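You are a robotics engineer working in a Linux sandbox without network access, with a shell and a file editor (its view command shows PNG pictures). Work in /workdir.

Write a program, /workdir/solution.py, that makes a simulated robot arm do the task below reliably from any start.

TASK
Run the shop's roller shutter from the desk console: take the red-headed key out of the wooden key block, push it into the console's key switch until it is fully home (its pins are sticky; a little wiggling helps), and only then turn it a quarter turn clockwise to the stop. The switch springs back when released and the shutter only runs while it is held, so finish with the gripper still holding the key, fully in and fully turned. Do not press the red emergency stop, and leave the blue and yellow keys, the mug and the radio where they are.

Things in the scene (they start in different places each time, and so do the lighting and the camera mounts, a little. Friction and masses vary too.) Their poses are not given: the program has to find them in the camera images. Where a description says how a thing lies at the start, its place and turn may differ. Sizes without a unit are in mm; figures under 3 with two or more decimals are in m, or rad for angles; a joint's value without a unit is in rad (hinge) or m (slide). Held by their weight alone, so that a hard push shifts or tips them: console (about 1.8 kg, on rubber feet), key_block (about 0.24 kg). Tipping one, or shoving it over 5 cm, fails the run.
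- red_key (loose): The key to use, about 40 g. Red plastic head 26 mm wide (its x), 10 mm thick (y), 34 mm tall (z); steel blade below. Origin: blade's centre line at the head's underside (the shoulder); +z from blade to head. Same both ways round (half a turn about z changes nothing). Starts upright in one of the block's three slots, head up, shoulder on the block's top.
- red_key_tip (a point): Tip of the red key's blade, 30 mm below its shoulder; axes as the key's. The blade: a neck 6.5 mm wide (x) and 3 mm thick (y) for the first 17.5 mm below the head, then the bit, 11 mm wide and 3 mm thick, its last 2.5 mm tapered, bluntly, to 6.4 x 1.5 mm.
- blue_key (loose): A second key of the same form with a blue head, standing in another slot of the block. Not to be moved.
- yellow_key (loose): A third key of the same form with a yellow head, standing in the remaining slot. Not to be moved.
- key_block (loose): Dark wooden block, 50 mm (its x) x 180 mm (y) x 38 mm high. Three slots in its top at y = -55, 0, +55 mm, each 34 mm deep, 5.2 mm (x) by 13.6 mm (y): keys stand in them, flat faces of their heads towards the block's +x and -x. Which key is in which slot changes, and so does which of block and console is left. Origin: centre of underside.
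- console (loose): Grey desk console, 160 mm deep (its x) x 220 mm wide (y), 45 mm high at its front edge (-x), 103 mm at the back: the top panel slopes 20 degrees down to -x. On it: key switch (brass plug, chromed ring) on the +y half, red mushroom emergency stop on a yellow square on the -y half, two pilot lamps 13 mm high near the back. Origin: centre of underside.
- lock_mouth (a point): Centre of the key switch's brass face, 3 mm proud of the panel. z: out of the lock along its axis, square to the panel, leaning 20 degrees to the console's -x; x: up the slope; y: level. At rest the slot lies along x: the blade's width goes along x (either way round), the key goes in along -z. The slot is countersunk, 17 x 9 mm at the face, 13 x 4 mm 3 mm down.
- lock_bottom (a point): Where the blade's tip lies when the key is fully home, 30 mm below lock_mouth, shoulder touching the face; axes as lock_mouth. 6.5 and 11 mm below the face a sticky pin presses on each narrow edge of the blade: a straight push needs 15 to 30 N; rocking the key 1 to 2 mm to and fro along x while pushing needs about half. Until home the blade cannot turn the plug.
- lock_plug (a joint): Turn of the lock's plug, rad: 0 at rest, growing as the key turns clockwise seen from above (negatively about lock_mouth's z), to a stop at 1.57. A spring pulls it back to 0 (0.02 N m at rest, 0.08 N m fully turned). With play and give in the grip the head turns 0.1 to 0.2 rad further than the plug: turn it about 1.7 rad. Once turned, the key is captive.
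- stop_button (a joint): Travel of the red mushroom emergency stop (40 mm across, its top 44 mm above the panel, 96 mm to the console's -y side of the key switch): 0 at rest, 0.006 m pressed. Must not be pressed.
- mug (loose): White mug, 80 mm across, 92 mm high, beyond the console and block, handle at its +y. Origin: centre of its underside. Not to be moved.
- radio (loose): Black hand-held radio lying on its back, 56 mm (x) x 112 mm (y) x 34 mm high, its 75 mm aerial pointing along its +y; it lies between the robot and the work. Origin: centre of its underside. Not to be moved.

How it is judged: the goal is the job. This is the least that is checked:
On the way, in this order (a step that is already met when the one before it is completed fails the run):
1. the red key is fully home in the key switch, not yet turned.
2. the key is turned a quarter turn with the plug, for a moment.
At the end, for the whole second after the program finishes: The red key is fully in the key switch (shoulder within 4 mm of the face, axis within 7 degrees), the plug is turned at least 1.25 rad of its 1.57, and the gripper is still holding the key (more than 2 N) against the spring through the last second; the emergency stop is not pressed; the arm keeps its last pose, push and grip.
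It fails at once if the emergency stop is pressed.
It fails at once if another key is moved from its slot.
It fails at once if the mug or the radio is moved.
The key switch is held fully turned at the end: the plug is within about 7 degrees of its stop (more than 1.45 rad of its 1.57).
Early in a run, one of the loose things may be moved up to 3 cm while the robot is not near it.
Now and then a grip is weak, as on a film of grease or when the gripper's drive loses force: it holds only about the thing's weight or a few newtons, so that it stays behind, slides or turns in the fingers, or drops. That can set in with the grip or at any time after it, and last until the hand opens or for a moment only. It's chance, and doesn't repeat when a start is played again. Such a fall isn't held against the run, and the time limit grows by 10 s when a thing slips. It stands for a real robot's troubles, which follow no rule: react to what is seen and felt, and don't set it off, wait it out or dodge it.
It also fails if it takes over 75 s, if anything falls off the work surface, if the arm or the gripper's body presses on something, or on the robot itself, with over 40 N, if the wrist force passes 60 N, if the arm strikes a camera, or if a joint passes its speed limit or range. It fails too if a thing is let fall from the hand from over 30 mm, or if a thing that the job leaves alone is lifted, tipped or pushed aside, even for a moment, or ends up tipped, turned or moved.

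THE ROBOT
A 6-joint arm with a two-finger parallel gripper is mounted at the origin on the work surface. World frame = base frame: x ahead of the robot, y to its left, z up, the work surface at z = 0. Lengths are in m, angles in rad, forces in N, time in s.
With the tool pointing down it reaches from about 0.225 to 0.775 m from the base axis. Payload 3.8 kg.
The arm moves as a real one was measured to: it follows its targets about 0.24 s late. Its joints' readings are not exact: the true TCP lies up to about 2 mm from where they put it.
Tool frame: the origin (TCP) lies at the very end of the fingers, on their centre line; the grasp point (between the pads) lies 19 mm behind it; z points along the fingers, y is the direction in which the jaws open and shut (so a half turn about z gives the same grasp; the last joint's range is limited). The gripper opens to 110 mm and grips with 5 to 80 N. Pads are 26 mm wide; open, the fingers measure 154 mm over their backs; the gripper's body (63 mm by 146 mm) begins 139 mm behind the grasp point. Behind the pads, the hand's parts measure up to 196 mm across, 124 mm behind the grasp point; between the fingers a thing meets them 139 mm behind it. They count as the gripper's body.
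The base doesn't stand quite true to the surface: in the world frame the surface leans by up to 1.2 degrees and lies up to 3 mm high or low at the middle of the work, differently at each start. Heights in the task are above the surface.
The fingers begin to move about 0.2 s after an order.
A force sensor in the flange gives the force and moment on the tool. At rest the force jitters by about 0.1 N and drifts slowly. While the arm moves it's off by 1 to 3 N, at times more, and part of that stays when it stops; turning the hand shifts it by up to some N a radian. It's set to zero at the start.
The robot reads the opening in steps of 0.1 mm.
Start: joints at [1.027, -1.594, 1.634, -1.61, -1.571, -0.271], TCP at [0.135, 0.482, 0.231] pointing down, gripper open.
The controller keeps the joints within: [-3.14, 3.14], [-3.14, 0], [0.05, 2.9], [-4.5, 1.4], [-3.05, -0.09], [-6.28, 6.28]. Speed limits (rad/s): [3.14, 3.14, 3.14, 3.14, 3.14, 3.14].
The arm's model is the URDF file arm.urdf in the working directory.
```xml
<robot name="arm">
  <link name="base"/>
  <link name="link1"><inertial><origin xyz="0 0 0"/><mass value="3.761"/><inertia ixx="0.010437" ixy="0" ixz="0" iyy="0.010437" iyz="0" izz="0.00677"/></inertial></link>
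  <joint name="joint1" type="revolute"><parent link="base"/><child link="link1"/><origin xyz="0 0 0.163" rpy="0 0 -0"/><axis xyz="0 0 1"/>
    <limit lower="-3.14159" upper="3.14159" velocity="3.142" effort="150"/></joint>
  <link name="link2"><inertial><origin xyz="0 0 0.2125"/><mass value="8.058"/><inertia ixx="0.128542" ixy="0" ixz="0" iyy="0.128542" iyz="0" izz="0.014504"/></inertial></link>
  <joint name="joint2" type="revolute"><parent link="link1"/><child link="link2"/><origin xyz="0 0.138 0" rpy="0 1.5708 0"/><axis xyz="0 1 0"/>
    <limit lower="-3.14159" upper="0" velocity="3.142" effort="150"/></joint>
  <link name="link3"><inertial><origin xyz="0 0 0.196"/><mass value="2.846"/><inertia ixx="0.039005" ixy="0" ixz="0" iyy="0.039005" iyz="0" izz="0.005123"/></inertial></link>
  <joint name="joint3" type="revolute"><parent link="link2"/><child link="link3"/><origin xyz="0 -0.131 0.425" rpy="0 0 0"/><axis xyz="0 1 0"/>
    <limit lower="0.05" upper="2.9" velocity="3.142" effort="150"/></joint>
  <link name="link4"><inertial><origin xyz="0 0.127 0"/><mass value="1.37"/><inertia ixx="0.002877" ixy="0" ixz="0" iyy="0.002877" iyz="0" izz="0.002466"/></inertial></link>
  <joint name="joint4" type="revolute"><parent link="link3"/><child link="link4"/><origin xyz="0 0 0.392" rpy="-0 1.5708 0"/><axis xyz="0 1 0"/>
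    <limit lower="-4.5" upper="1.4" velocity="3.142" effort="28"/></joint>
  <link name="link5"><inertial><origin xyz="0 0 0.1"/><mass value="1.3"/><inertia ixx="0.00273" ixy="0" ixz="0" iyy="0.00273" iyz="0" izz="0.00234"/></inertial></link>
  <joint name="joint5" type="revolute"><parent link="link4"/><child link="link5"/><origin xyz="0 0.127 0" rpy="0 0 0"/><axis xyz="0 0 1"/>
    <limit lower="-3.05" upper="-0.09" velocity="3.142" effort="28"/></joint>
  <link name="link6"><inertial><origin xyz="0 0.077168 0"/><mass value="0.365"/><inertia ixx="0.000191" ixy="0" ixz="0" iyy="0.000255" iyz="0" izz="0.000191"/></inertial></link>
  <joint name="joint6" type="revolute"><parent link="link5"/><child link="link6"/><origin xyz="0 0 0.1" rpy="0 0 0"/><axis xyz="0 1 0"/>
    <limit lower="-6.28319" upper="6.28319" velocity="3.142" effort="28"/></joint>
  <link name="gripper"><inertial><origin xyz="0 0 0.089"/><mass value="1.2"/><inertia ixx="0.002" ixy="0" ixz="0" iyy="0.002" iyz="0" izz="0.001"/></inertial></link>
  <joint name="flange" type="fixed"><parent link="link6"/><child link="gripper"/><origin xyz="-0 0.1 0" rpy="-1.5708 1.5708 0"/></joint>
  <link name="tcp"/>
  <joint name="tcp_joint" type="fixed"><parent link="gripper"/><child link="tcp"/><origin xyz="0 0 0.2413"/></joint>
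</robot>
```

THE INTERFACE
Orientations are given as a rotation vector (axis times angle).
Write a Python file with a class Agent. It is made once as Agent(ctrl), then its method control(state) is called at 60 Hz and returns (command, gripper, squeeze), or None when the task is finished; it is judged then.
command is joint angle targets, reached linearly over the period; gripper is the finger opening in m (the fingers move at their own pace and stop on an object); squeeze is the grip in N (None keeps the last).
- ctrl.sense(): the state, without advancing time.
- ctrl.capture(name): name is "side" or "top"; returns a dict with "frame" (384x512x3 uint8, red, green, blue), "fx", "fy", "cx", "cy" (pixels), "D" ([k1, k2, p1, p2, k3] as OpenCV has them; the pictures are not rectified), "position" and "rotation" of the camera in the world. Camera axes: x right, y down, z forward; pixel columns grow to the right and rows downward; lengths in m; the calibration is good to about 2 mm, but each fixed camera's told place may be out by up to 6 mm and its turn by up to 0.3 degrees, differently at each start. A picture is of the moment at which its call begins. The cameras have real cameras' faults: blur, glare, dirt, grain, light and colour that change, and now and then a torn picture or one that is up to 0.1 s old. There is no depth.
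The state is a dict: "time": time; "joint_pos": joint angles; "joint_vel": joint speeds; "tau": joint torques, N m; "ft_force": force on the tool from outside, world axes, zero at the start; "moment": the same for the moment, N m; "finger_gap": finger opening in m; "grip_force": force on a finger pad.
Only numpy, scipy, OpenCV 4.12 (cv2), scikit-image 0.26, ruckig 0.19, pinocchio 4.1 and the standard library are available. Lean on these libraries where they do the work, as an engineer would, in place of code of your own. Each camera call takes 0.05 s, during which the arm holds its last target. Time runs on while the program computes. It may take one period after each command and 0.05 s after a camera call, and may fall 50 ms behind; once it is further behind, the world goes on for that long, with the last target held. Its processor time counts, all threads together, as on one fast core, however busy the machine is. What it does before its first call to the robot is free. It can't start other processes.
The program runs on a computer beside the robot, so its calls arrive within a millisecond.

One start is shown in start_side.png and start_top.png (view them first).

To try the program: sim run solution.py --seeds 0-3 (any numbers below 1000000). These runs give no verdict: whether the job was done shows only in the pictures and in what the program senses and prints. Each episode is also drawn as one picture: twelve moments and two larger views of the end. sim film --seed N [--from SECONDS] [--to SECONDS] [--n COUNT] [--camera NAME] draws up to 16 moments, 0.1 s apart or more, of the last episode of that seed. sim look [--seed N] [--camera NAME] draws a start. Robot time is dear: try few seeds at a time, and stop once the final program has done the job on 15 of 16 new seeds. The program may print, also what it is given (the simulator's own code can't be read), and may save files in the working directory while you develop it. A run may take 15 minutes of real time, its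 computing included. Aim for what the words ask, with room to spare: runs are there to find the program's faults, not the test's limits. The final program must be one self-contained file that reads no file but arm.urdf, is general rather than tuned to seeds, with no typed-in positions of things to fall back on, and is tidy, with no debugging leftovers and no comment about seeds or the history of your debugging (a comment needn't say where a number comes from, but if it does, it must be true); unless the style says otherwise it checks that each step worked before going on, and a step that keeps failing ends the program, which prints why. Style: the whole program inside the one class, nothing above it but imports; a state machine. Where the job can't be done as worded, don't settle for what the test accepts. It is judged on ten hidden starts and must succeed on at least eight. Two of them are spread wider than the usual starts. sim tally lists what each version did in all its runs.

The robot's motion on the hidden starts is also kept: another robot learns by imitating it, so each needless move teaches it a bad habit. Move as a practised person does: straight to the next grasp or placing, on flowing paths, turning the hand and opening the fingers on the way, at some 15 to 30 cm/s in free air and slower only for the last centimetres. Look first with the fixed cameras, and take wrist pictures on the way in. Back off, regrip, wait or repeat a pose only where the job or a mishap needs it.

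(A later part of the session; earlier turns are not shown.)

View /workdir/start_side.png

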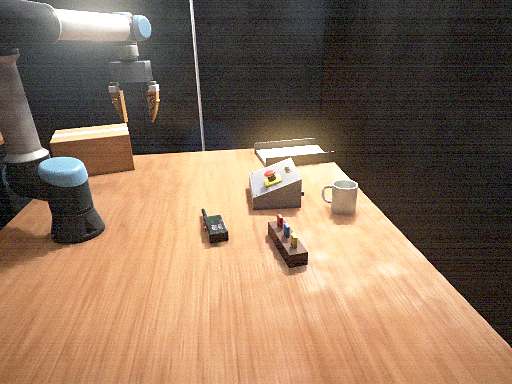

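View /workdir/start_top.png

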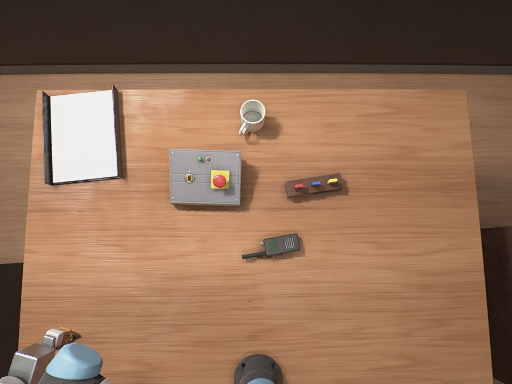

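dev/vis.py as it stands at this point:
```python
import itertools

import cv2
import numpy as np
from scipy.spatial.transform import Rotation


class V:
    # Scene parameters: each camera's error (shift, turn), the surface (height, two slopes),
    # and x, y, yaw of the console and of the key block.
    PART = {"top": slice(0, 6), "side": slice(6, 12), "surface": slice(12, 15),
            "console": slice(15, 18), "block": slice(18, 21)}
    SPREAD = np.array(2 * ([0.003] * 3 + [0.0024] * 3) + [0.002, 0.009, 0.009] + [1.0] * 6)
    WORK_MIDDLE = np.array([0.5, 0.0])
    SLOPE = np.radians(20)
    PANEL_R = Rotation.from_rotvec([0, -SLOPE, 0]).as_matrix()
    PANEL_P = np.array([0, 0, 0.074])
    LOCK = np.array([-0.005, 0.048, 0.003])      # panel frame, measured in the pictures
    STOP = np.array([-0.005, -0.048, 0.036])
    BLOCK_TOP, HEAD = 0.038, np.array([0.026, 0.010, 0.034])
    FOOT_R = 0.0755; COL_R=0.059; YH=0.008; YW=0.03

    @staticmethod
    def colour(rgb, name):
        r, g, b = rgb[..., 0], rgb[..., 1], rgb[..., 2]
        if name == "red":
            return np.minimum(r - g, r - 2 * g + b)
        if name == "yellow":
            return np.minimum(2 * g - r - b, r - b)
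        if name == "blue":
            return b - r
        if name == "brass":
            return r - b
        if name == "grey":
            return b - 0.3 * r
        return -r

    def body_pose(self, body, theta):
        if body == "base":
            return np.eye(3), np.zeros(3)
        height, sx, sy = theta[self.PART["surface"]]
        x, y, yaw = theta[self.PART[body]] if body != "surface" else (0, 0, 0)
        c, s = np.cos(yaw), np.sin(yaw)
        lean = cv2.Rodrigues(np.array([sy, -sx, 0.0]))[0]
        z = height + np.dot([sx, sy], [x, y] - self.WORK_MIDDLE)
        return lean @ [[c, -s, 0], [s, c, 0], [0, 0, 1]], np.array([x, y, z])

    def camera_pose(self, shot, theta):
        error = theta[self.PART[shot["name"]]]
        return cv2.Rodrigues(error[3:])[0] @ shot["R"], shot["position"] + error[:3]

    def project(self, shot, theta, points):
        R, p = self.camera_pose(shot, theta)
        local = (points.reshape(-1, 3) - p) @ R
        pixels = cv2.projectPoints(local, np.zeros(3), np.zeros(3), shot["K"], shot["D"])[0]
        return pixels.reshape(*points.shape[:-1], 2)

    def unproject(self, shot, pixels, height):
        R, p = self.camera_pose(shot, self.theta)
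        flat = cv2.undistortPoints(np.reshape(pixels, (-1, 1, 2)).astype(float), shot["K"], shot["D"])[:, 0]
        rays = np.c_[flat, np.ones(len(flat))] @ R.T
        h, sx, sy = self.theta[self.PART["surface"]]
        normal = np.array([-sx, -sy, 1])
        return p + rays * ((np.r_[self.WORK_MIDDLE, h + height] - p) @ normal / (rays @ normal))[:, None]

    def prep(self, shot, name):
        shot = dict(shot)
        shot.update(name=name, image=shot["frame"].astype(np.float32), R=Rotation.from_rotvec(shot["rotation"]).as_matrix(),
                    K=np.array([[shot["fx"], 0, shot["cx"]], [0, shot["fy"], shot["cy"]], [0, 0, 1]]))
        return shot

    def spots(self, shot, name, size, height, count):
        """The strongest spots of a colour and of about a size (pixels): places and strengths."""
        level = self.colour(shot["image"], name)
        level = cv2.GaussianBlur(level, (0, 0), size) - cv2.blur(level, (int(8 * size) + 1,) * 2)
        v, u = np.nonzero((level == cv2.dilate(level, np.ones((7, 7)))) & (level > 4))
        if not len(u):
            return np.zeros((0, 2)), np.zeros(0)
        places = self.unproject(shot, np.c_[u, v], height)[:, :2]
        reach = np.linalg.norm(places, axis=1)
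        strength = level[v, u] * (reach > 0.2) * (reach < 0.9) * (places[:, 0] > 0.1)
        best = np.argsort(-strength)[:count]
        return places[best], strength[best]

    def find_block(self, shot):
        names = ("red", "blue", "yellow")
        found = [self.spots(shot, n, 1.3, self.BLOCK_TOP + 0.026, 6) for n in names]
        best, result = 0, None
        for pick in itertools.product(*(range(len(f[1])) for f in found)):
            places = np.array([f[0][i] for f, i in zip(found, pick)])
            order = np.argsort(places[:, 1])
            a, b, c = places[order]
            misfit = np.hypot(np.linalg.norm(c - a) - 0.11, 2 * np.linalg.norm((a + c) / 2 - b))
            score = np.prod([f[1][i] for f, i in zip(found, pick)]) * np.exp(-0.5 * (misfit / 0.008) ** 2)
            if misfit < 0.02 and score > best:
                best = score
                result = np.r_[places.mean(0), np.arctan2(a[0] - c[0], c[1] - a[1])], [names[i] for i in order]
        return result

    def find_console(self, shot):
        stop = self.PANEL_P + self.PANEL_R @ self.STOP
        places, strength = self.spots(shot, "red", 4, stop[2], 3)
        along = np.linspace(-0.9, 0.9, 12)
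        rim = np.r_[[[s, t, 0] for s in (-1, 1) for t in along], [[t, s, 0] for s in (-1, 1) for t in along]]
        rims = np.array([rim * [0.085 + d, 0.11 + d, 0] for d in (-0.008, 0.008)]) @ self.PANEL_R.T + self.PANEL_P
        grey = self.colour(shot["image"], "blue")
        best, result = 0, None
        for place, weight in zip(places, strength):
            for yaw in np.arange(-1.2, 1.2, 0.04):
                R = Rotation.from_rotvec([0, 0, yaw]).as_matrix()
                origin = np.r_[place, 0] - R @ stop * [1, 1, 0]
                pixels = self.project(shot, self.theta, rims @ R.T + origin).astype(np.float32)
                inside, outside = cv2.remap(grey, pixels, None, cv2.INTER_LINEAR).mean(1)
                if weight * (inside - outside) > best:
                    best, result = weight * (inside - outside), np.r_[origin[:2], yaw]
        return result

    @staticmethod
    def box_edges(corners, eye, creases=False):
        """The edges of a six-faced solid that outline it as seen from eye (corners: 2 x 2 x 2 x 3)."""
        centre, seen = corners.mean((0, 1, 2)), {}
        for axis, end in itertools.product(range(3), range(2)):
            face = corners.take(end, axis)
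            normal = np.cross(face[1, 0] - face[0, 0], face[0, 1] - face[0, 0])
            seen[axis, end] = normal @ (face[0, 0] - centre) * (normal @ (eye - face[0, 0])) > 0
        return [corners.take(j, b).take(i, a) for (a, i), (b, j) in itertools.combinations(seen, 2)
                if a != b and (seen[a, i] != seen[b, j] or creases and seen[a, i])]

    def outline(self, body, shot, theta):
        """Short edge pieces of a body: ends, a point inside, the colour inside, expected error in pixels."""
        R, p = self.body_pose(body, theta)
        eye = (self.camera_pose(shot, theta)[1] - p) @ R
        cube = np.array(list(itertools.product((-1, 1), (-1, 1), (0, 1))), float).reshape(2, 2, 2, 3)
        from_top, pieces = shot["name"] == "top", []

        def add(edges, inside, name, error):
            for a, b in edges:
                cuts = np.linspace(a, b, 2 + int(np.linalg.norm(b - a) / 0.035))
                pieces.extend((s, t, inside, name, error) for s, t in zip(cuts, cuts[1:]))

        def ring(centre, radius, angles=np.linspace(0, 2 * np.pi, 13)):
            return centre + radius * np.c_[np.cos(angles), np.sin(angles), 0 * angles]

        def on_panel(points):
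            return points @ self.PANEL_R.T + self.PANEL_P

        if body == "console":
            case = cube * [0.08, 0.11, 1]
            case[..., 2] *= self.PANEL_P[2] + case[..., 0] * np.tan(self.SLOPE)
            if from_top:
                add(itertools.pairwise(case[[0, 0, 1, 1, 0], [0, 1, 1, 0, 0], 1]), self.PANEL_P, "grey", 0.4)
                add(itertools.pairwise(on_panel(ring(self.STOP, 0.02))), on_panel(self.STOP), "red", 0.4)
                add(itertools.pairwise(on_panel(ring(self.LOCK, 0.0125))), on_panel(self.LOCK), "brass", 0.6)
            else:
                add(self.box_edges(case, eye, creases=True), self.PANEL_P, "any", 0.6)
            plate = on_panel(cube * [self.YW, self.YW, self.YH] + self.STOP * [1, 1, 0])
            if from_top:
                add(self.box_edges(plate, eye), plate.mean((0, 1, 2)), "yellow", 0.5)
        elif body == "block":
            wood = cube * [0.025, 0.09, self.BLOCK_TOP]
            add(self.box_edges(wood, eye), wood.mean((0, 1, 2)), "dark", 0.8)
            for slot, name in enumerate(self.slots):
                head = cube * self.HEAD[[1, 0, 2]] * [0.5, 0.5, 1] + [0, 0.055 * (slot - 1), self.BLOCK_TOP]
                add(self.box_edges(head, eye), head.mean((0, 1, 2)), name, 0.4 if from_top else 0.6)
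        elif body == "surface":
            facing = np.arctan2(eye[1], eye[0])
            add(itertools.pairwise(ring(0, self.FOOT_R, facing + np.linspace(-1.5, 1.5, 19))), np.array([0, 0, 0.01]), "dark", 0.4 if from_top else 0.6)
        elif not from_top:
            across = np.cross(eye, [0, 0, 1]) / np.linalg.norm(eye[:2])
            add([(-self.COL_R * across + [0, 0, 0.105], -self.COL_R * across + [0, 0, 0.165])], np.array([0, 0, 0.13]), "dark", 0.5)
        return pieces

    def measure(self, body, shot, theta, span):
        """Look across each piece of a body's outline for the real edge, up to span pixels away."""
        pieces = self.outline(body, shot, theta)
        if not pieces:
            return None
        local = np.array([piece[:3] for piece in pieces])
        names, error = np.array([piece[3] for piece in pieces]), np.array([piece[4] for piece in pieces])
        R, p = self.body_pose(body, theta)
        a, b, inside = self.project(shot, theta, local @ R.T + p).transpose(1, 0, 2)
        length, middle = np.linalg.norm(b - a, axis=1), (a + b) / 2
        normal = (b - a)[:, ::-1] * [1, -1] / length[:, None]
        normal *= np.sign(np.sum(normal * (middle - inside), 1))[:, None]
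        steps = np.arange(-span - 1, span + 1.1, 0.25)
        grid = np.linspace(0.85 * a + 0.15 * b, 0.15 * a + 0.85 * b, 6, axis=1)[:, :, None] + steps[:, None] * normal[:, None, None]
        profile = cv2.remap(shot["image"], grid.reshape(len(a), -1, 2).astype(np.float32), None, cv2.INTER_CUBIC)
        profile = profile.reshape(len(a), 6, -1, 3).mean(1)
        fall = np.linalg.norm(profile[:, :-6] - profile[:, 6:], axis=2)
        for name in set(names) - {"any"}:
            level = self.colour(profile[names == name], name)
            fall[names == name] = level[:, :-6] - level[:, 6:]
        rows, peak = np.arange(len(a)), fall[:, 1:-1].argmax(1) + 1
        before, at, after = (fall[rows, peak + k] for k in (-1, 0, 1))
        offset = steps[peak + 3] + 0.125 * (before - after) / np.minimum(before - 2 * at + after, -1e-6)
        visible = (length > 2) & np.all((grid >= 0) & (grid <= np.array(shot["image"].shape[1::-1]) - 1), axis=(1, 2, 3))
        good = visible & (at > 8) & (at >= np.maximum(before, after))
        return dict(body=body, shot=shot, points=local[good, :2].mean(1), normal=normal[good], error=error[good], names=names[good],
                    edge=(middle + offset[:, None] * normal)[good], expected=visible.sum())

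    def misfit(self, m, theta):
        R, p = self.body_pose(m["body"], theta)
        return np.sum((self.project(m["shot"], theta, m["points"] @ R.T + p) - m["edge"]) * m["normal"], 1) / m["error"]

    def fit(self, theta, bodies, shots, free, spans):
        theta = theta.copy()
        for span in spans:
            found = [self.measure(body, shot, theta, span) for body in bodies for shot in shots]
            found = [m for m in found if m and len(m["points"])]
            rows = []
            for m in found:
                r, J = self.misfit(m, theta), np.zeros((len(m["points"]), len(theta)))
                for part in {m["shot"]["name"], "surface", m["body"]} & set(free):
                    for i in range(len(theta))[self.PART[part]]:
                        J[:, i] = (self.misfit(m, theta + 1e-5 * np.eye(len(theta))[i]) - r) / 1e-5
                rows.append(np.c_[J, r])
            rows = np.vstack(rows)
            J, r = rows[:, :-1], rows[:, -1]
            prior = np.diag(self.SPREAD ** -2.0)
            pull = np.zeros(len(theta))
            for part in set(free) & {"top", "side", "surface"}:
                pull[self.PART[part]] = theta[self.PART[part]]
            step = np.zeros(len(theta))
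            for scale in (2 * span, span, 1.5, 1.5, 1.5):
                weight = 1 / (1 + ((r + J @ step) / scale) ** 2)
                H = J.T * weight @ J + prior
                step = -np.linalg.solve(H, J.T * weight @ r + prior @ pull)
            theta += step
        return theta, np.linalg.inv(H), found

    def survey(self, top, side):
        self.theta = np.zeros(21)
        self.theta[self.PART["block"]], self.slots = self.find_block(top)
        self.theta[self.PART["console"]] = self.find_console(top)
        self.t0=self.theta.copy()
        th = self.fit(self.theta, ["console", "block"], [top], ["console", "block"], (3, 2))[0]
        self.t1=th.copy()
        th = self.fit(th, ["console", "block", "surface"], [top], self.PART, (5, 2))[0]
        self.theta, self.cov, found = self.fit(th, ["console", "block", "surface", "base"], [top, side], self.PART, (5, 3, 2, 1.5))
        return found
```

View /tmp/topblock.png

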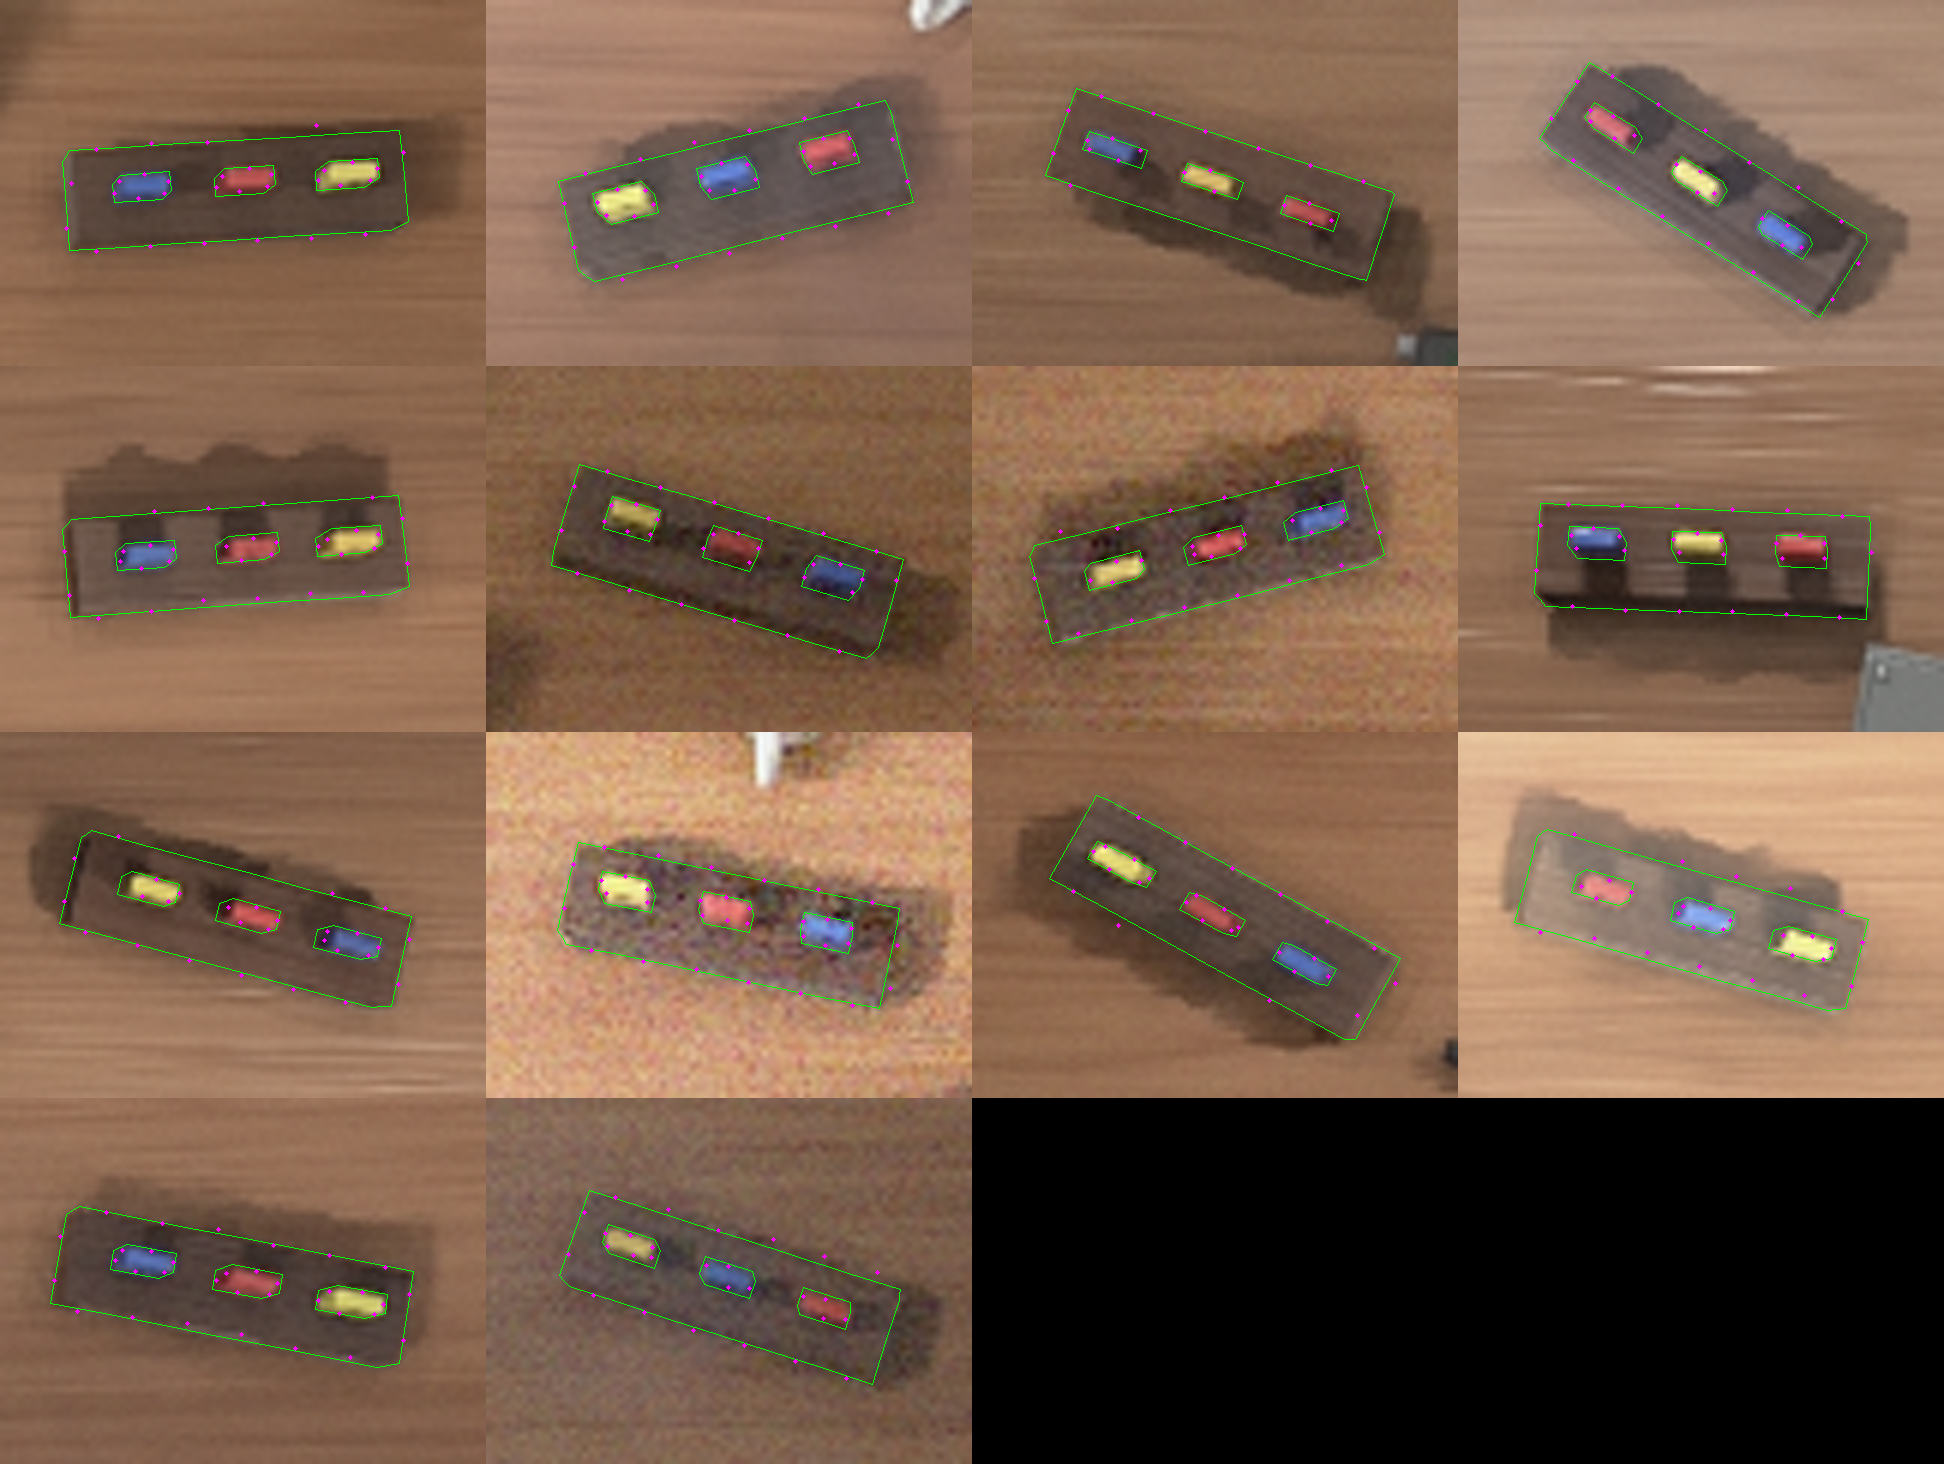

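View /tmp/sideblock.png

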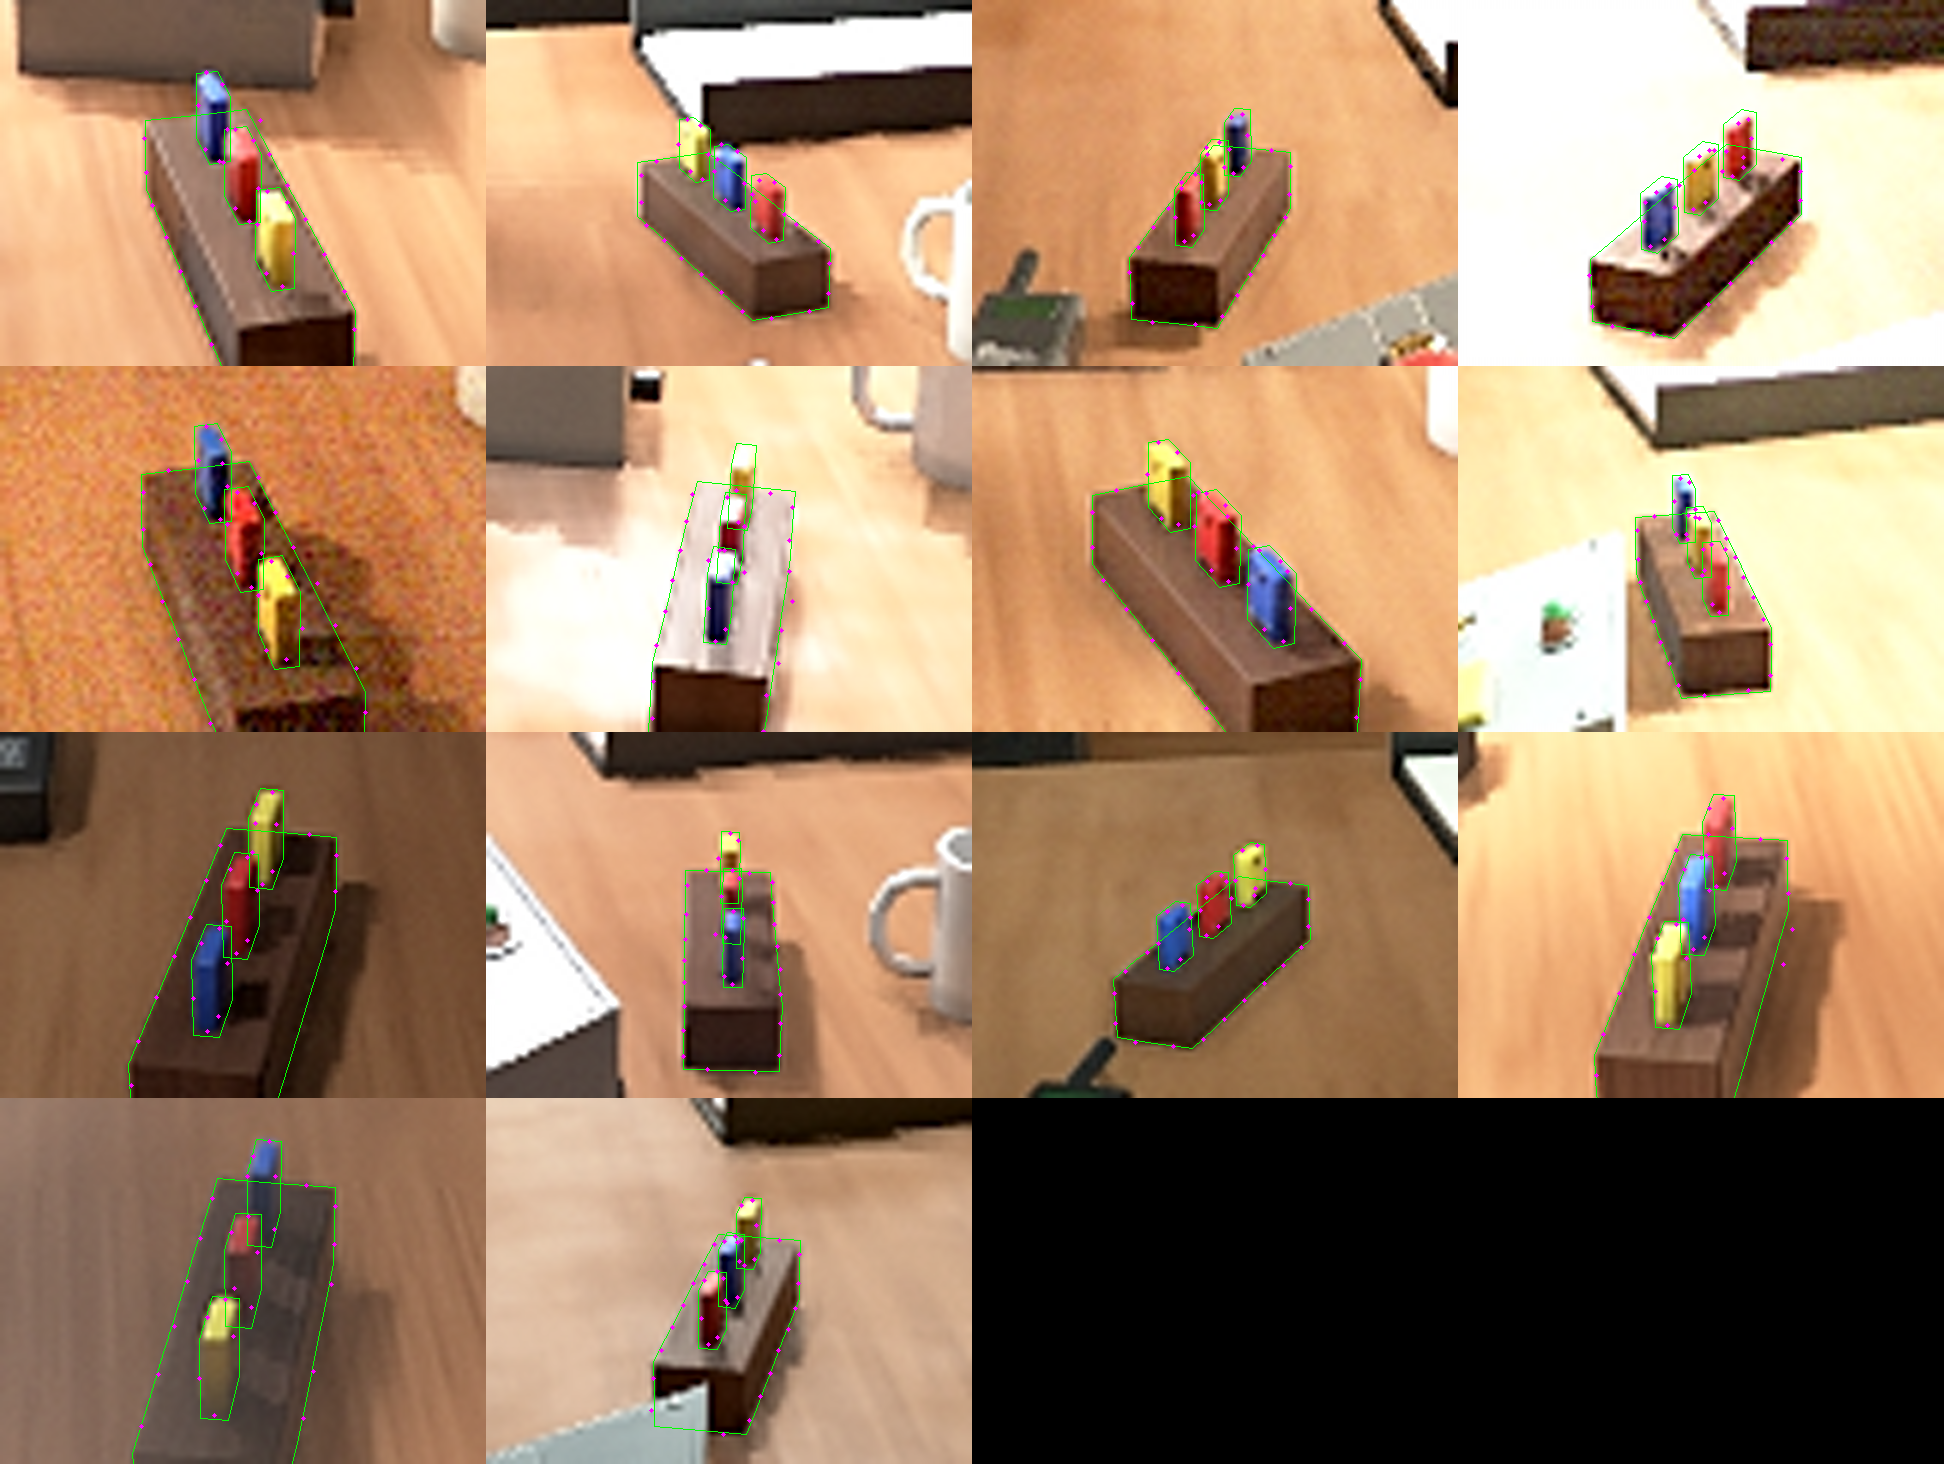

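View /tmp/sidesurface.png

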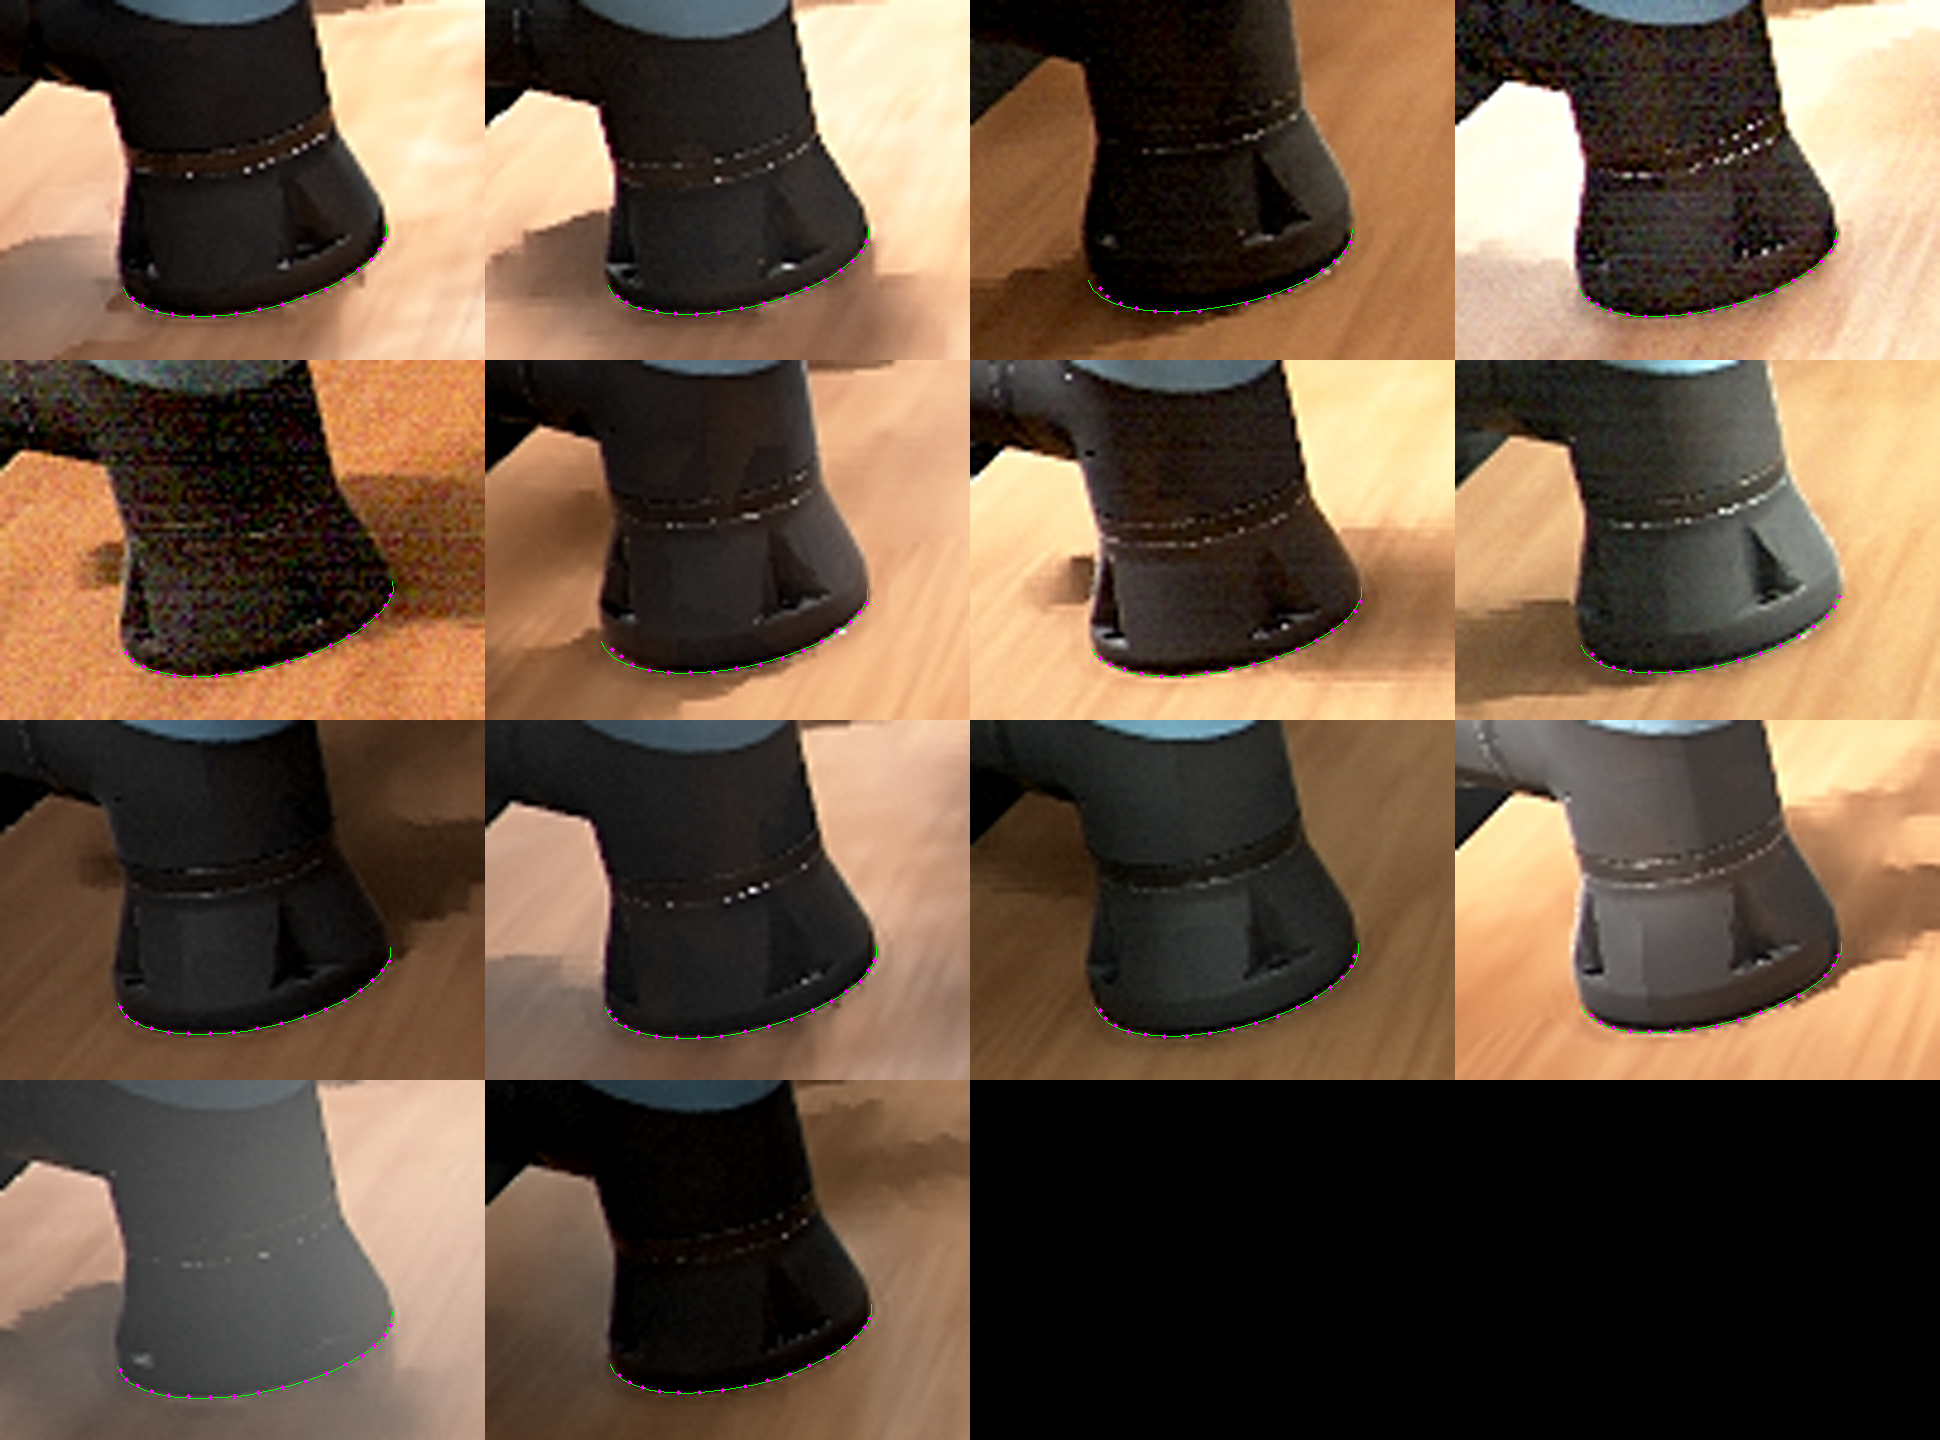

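```bash
cd /workdir; sed -i 's/COL_R=0.059; YH=0.008; YW=0.03/COL_R=0.058; YH=0.008; YW=0.0285/; s/np.array(\[0.026, 0.010, 0.034\])/np.array([0.024, 0.008, 0.033])/' dev/vis.py
cat > dev/exp_tail.py <<'E'

import pinocchio as pin, pickle
class Agent(V):
    def __init__(s, ctrl):
        s.ctrl=ctrl; s.model=pin.buildModelFromUrdf('arm.urdf'); s.data=s.model.createData(); s.tcp=s.model.getFrameId('tcp')
        s.log=[]; s.shots=[]; s.tag=''; s.gap=.11; s.sq=60
        s.st=ctrl.sense(); s.q=s.st['joint_pos'].copy(); s.R,s.p=s.fk(s.q); s.g=s.run()
    def fk(s,q):
        pin.framesForwardKinematics(s.model,s.data,q); T=s.data.oMf[s.tcp]; return T.rotation.copy(),T.translation.copy()
    def control(s,st):
        s.st=st; s.F=st['ft_force']
        try: next(s.g)
        except StopIteration:
            pickle.dump(dict(log=s.log,theta=s.theta,shots=s.shots,L=s.L),open('/workdir/data/exp%d.pkl'%int(s.theta[15]*1e3),'wb')); print(int(s.theta[15]*1e3)); return None
        for _ in range(3):
            R,p=s.fk(s.q); J=pin.computeFrameJacobian(s.model,s.data,s.q,s.tcp,pin.LOCAL_WORLD_ALIGNED)
            s.q=s.q+np.linalg.solve(J,np.r_[s.p-p,pin.log3(s.R@R.T)])
        R,p=s.fk(st['joint_pos'])
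        s.log.append(dict(st,tag=s.tag,cp=s.p.copy(),cR=s.R.copy(),p=p,R=R,cq=s.q.copy()))
        return s.q,s.gap,s.sq
    def go(s,p,R,T,tag,cap=False):
        s.tag=tag;p0,R0,t0=s.p,s.R,s.st['time'];w=pin.log3(R@R0.T);n=0
        while True:
            u=min(1,(s.st['time']-t0+1/60)/T);k=u**3*(10-15*u+6*u*u);s.p=p0+k*(p-p0);s.R=pin.exp3(k*w)@R0
            n+=1
            yield
            if cap and n%20==0: s.shots.append((s.st['time'],s.st['joint_pos'],n,s.ctrl.capture('top' if n%40 else 'side')))
            if u>=1: return
    def wait(s,T,tag):
        s.tag=tag;t=s.st['time']
        while s.st['time']<t+T: yield
    def run(s):
        s.survey(s.prep(s.ctrl.capture('top'),'top'),s.prep(s.ctrl.capture('side'),'side'))
        yield
        print(s.st['time'])
        Rb,pb=s.body_pose('block',s.theta);key=pb+Rb@[0,.055*(s.slots.index('red')-1),.038]
        near=lambda R:max((R,R*[-1,-1,1]),key=lambda X:np.trace(X.T@s.R))
        Rg=near(np.c_[Rb[:,1],Rb[:,0],-Rb[:,2]]);g=key+Rb[:,2]*.009
        s.gap=.032
        yield from s.go(g+Rb[:,2]*.12,Rg,3,'over',True)
        yield from s.go(g,Rg,1.2,'down');yield from s.wait(.6,'settle')
        s.gap=0;yield from s.wait(1.2,'close')
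        yield from s.go(g+Rb[:,2]*.14,Rg,1.2,'lift')
        Rc,pc=s.body_pose('console',s.theta);L=Rc@s.PANEL_R;m=pc+Rc@(s.PANEL_P+s.PANEL_R@s.LOCK);s.L=(L,m)
        Ri=near(L*[1,-1,-1]);z=L[:,2]
        yield from s.go(m+z*.12,Ri,2.2,'carry',True)
        yield from s.go(m+z*.044,Ri,1,'pre');yield from s.wait(.5,'settle')
        F0=s.F.copy();s.tag='push'
        while (s.F-F0)@z<32 and (s.p-m)@z>0.0: s.p=s.p-z*.008/60;yield
        yield from s.wait(.6,'home')
        yield from s.go(s.p+z*.001,Ri,.4,'ease');yield from s.wait(.5,'home')
        if (s.fk(s.st['joint_pos'])[1]-m)@z<.014:
            s.tag='turn';a=0
            while a<1.9 and abs(s.st['moment']@z)<.6 and np.linalg.norm(s.F-F0)<45: a+=.6/60;s.R=Ri@pin.exp3(np.array([0,0,a]));yield
            yield from s.wait(.7,'hold')
E
cat dev/vis.py dev/exp_tail.py > dev/exp.py; sim run dev/exp.py --seeds 0-1
```

```text
seed 0: ran (15.57 s)
  peaks (forces smoothed over 0.04 s; joint_speed as a share of its limit): {'wrist_N': 43.29, 'joint_speed': 0.48}
  printed:
    0.1167
    585
seed 1: ran (16.38 s, 0.05 s of it while the program computed)
  peaks (forces smoothed over 0.04 s; joint_speed as a share of its limit): {'wrist_N': 41.6, 'joint_speed': 0.7}
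  printed:
    0.1667
    536
seed 0 drawn, picture: /workdir/pics/film_16_0.png
seed 1 drawn, picture: /workdir/pics/film_16_1.png
2 run
```

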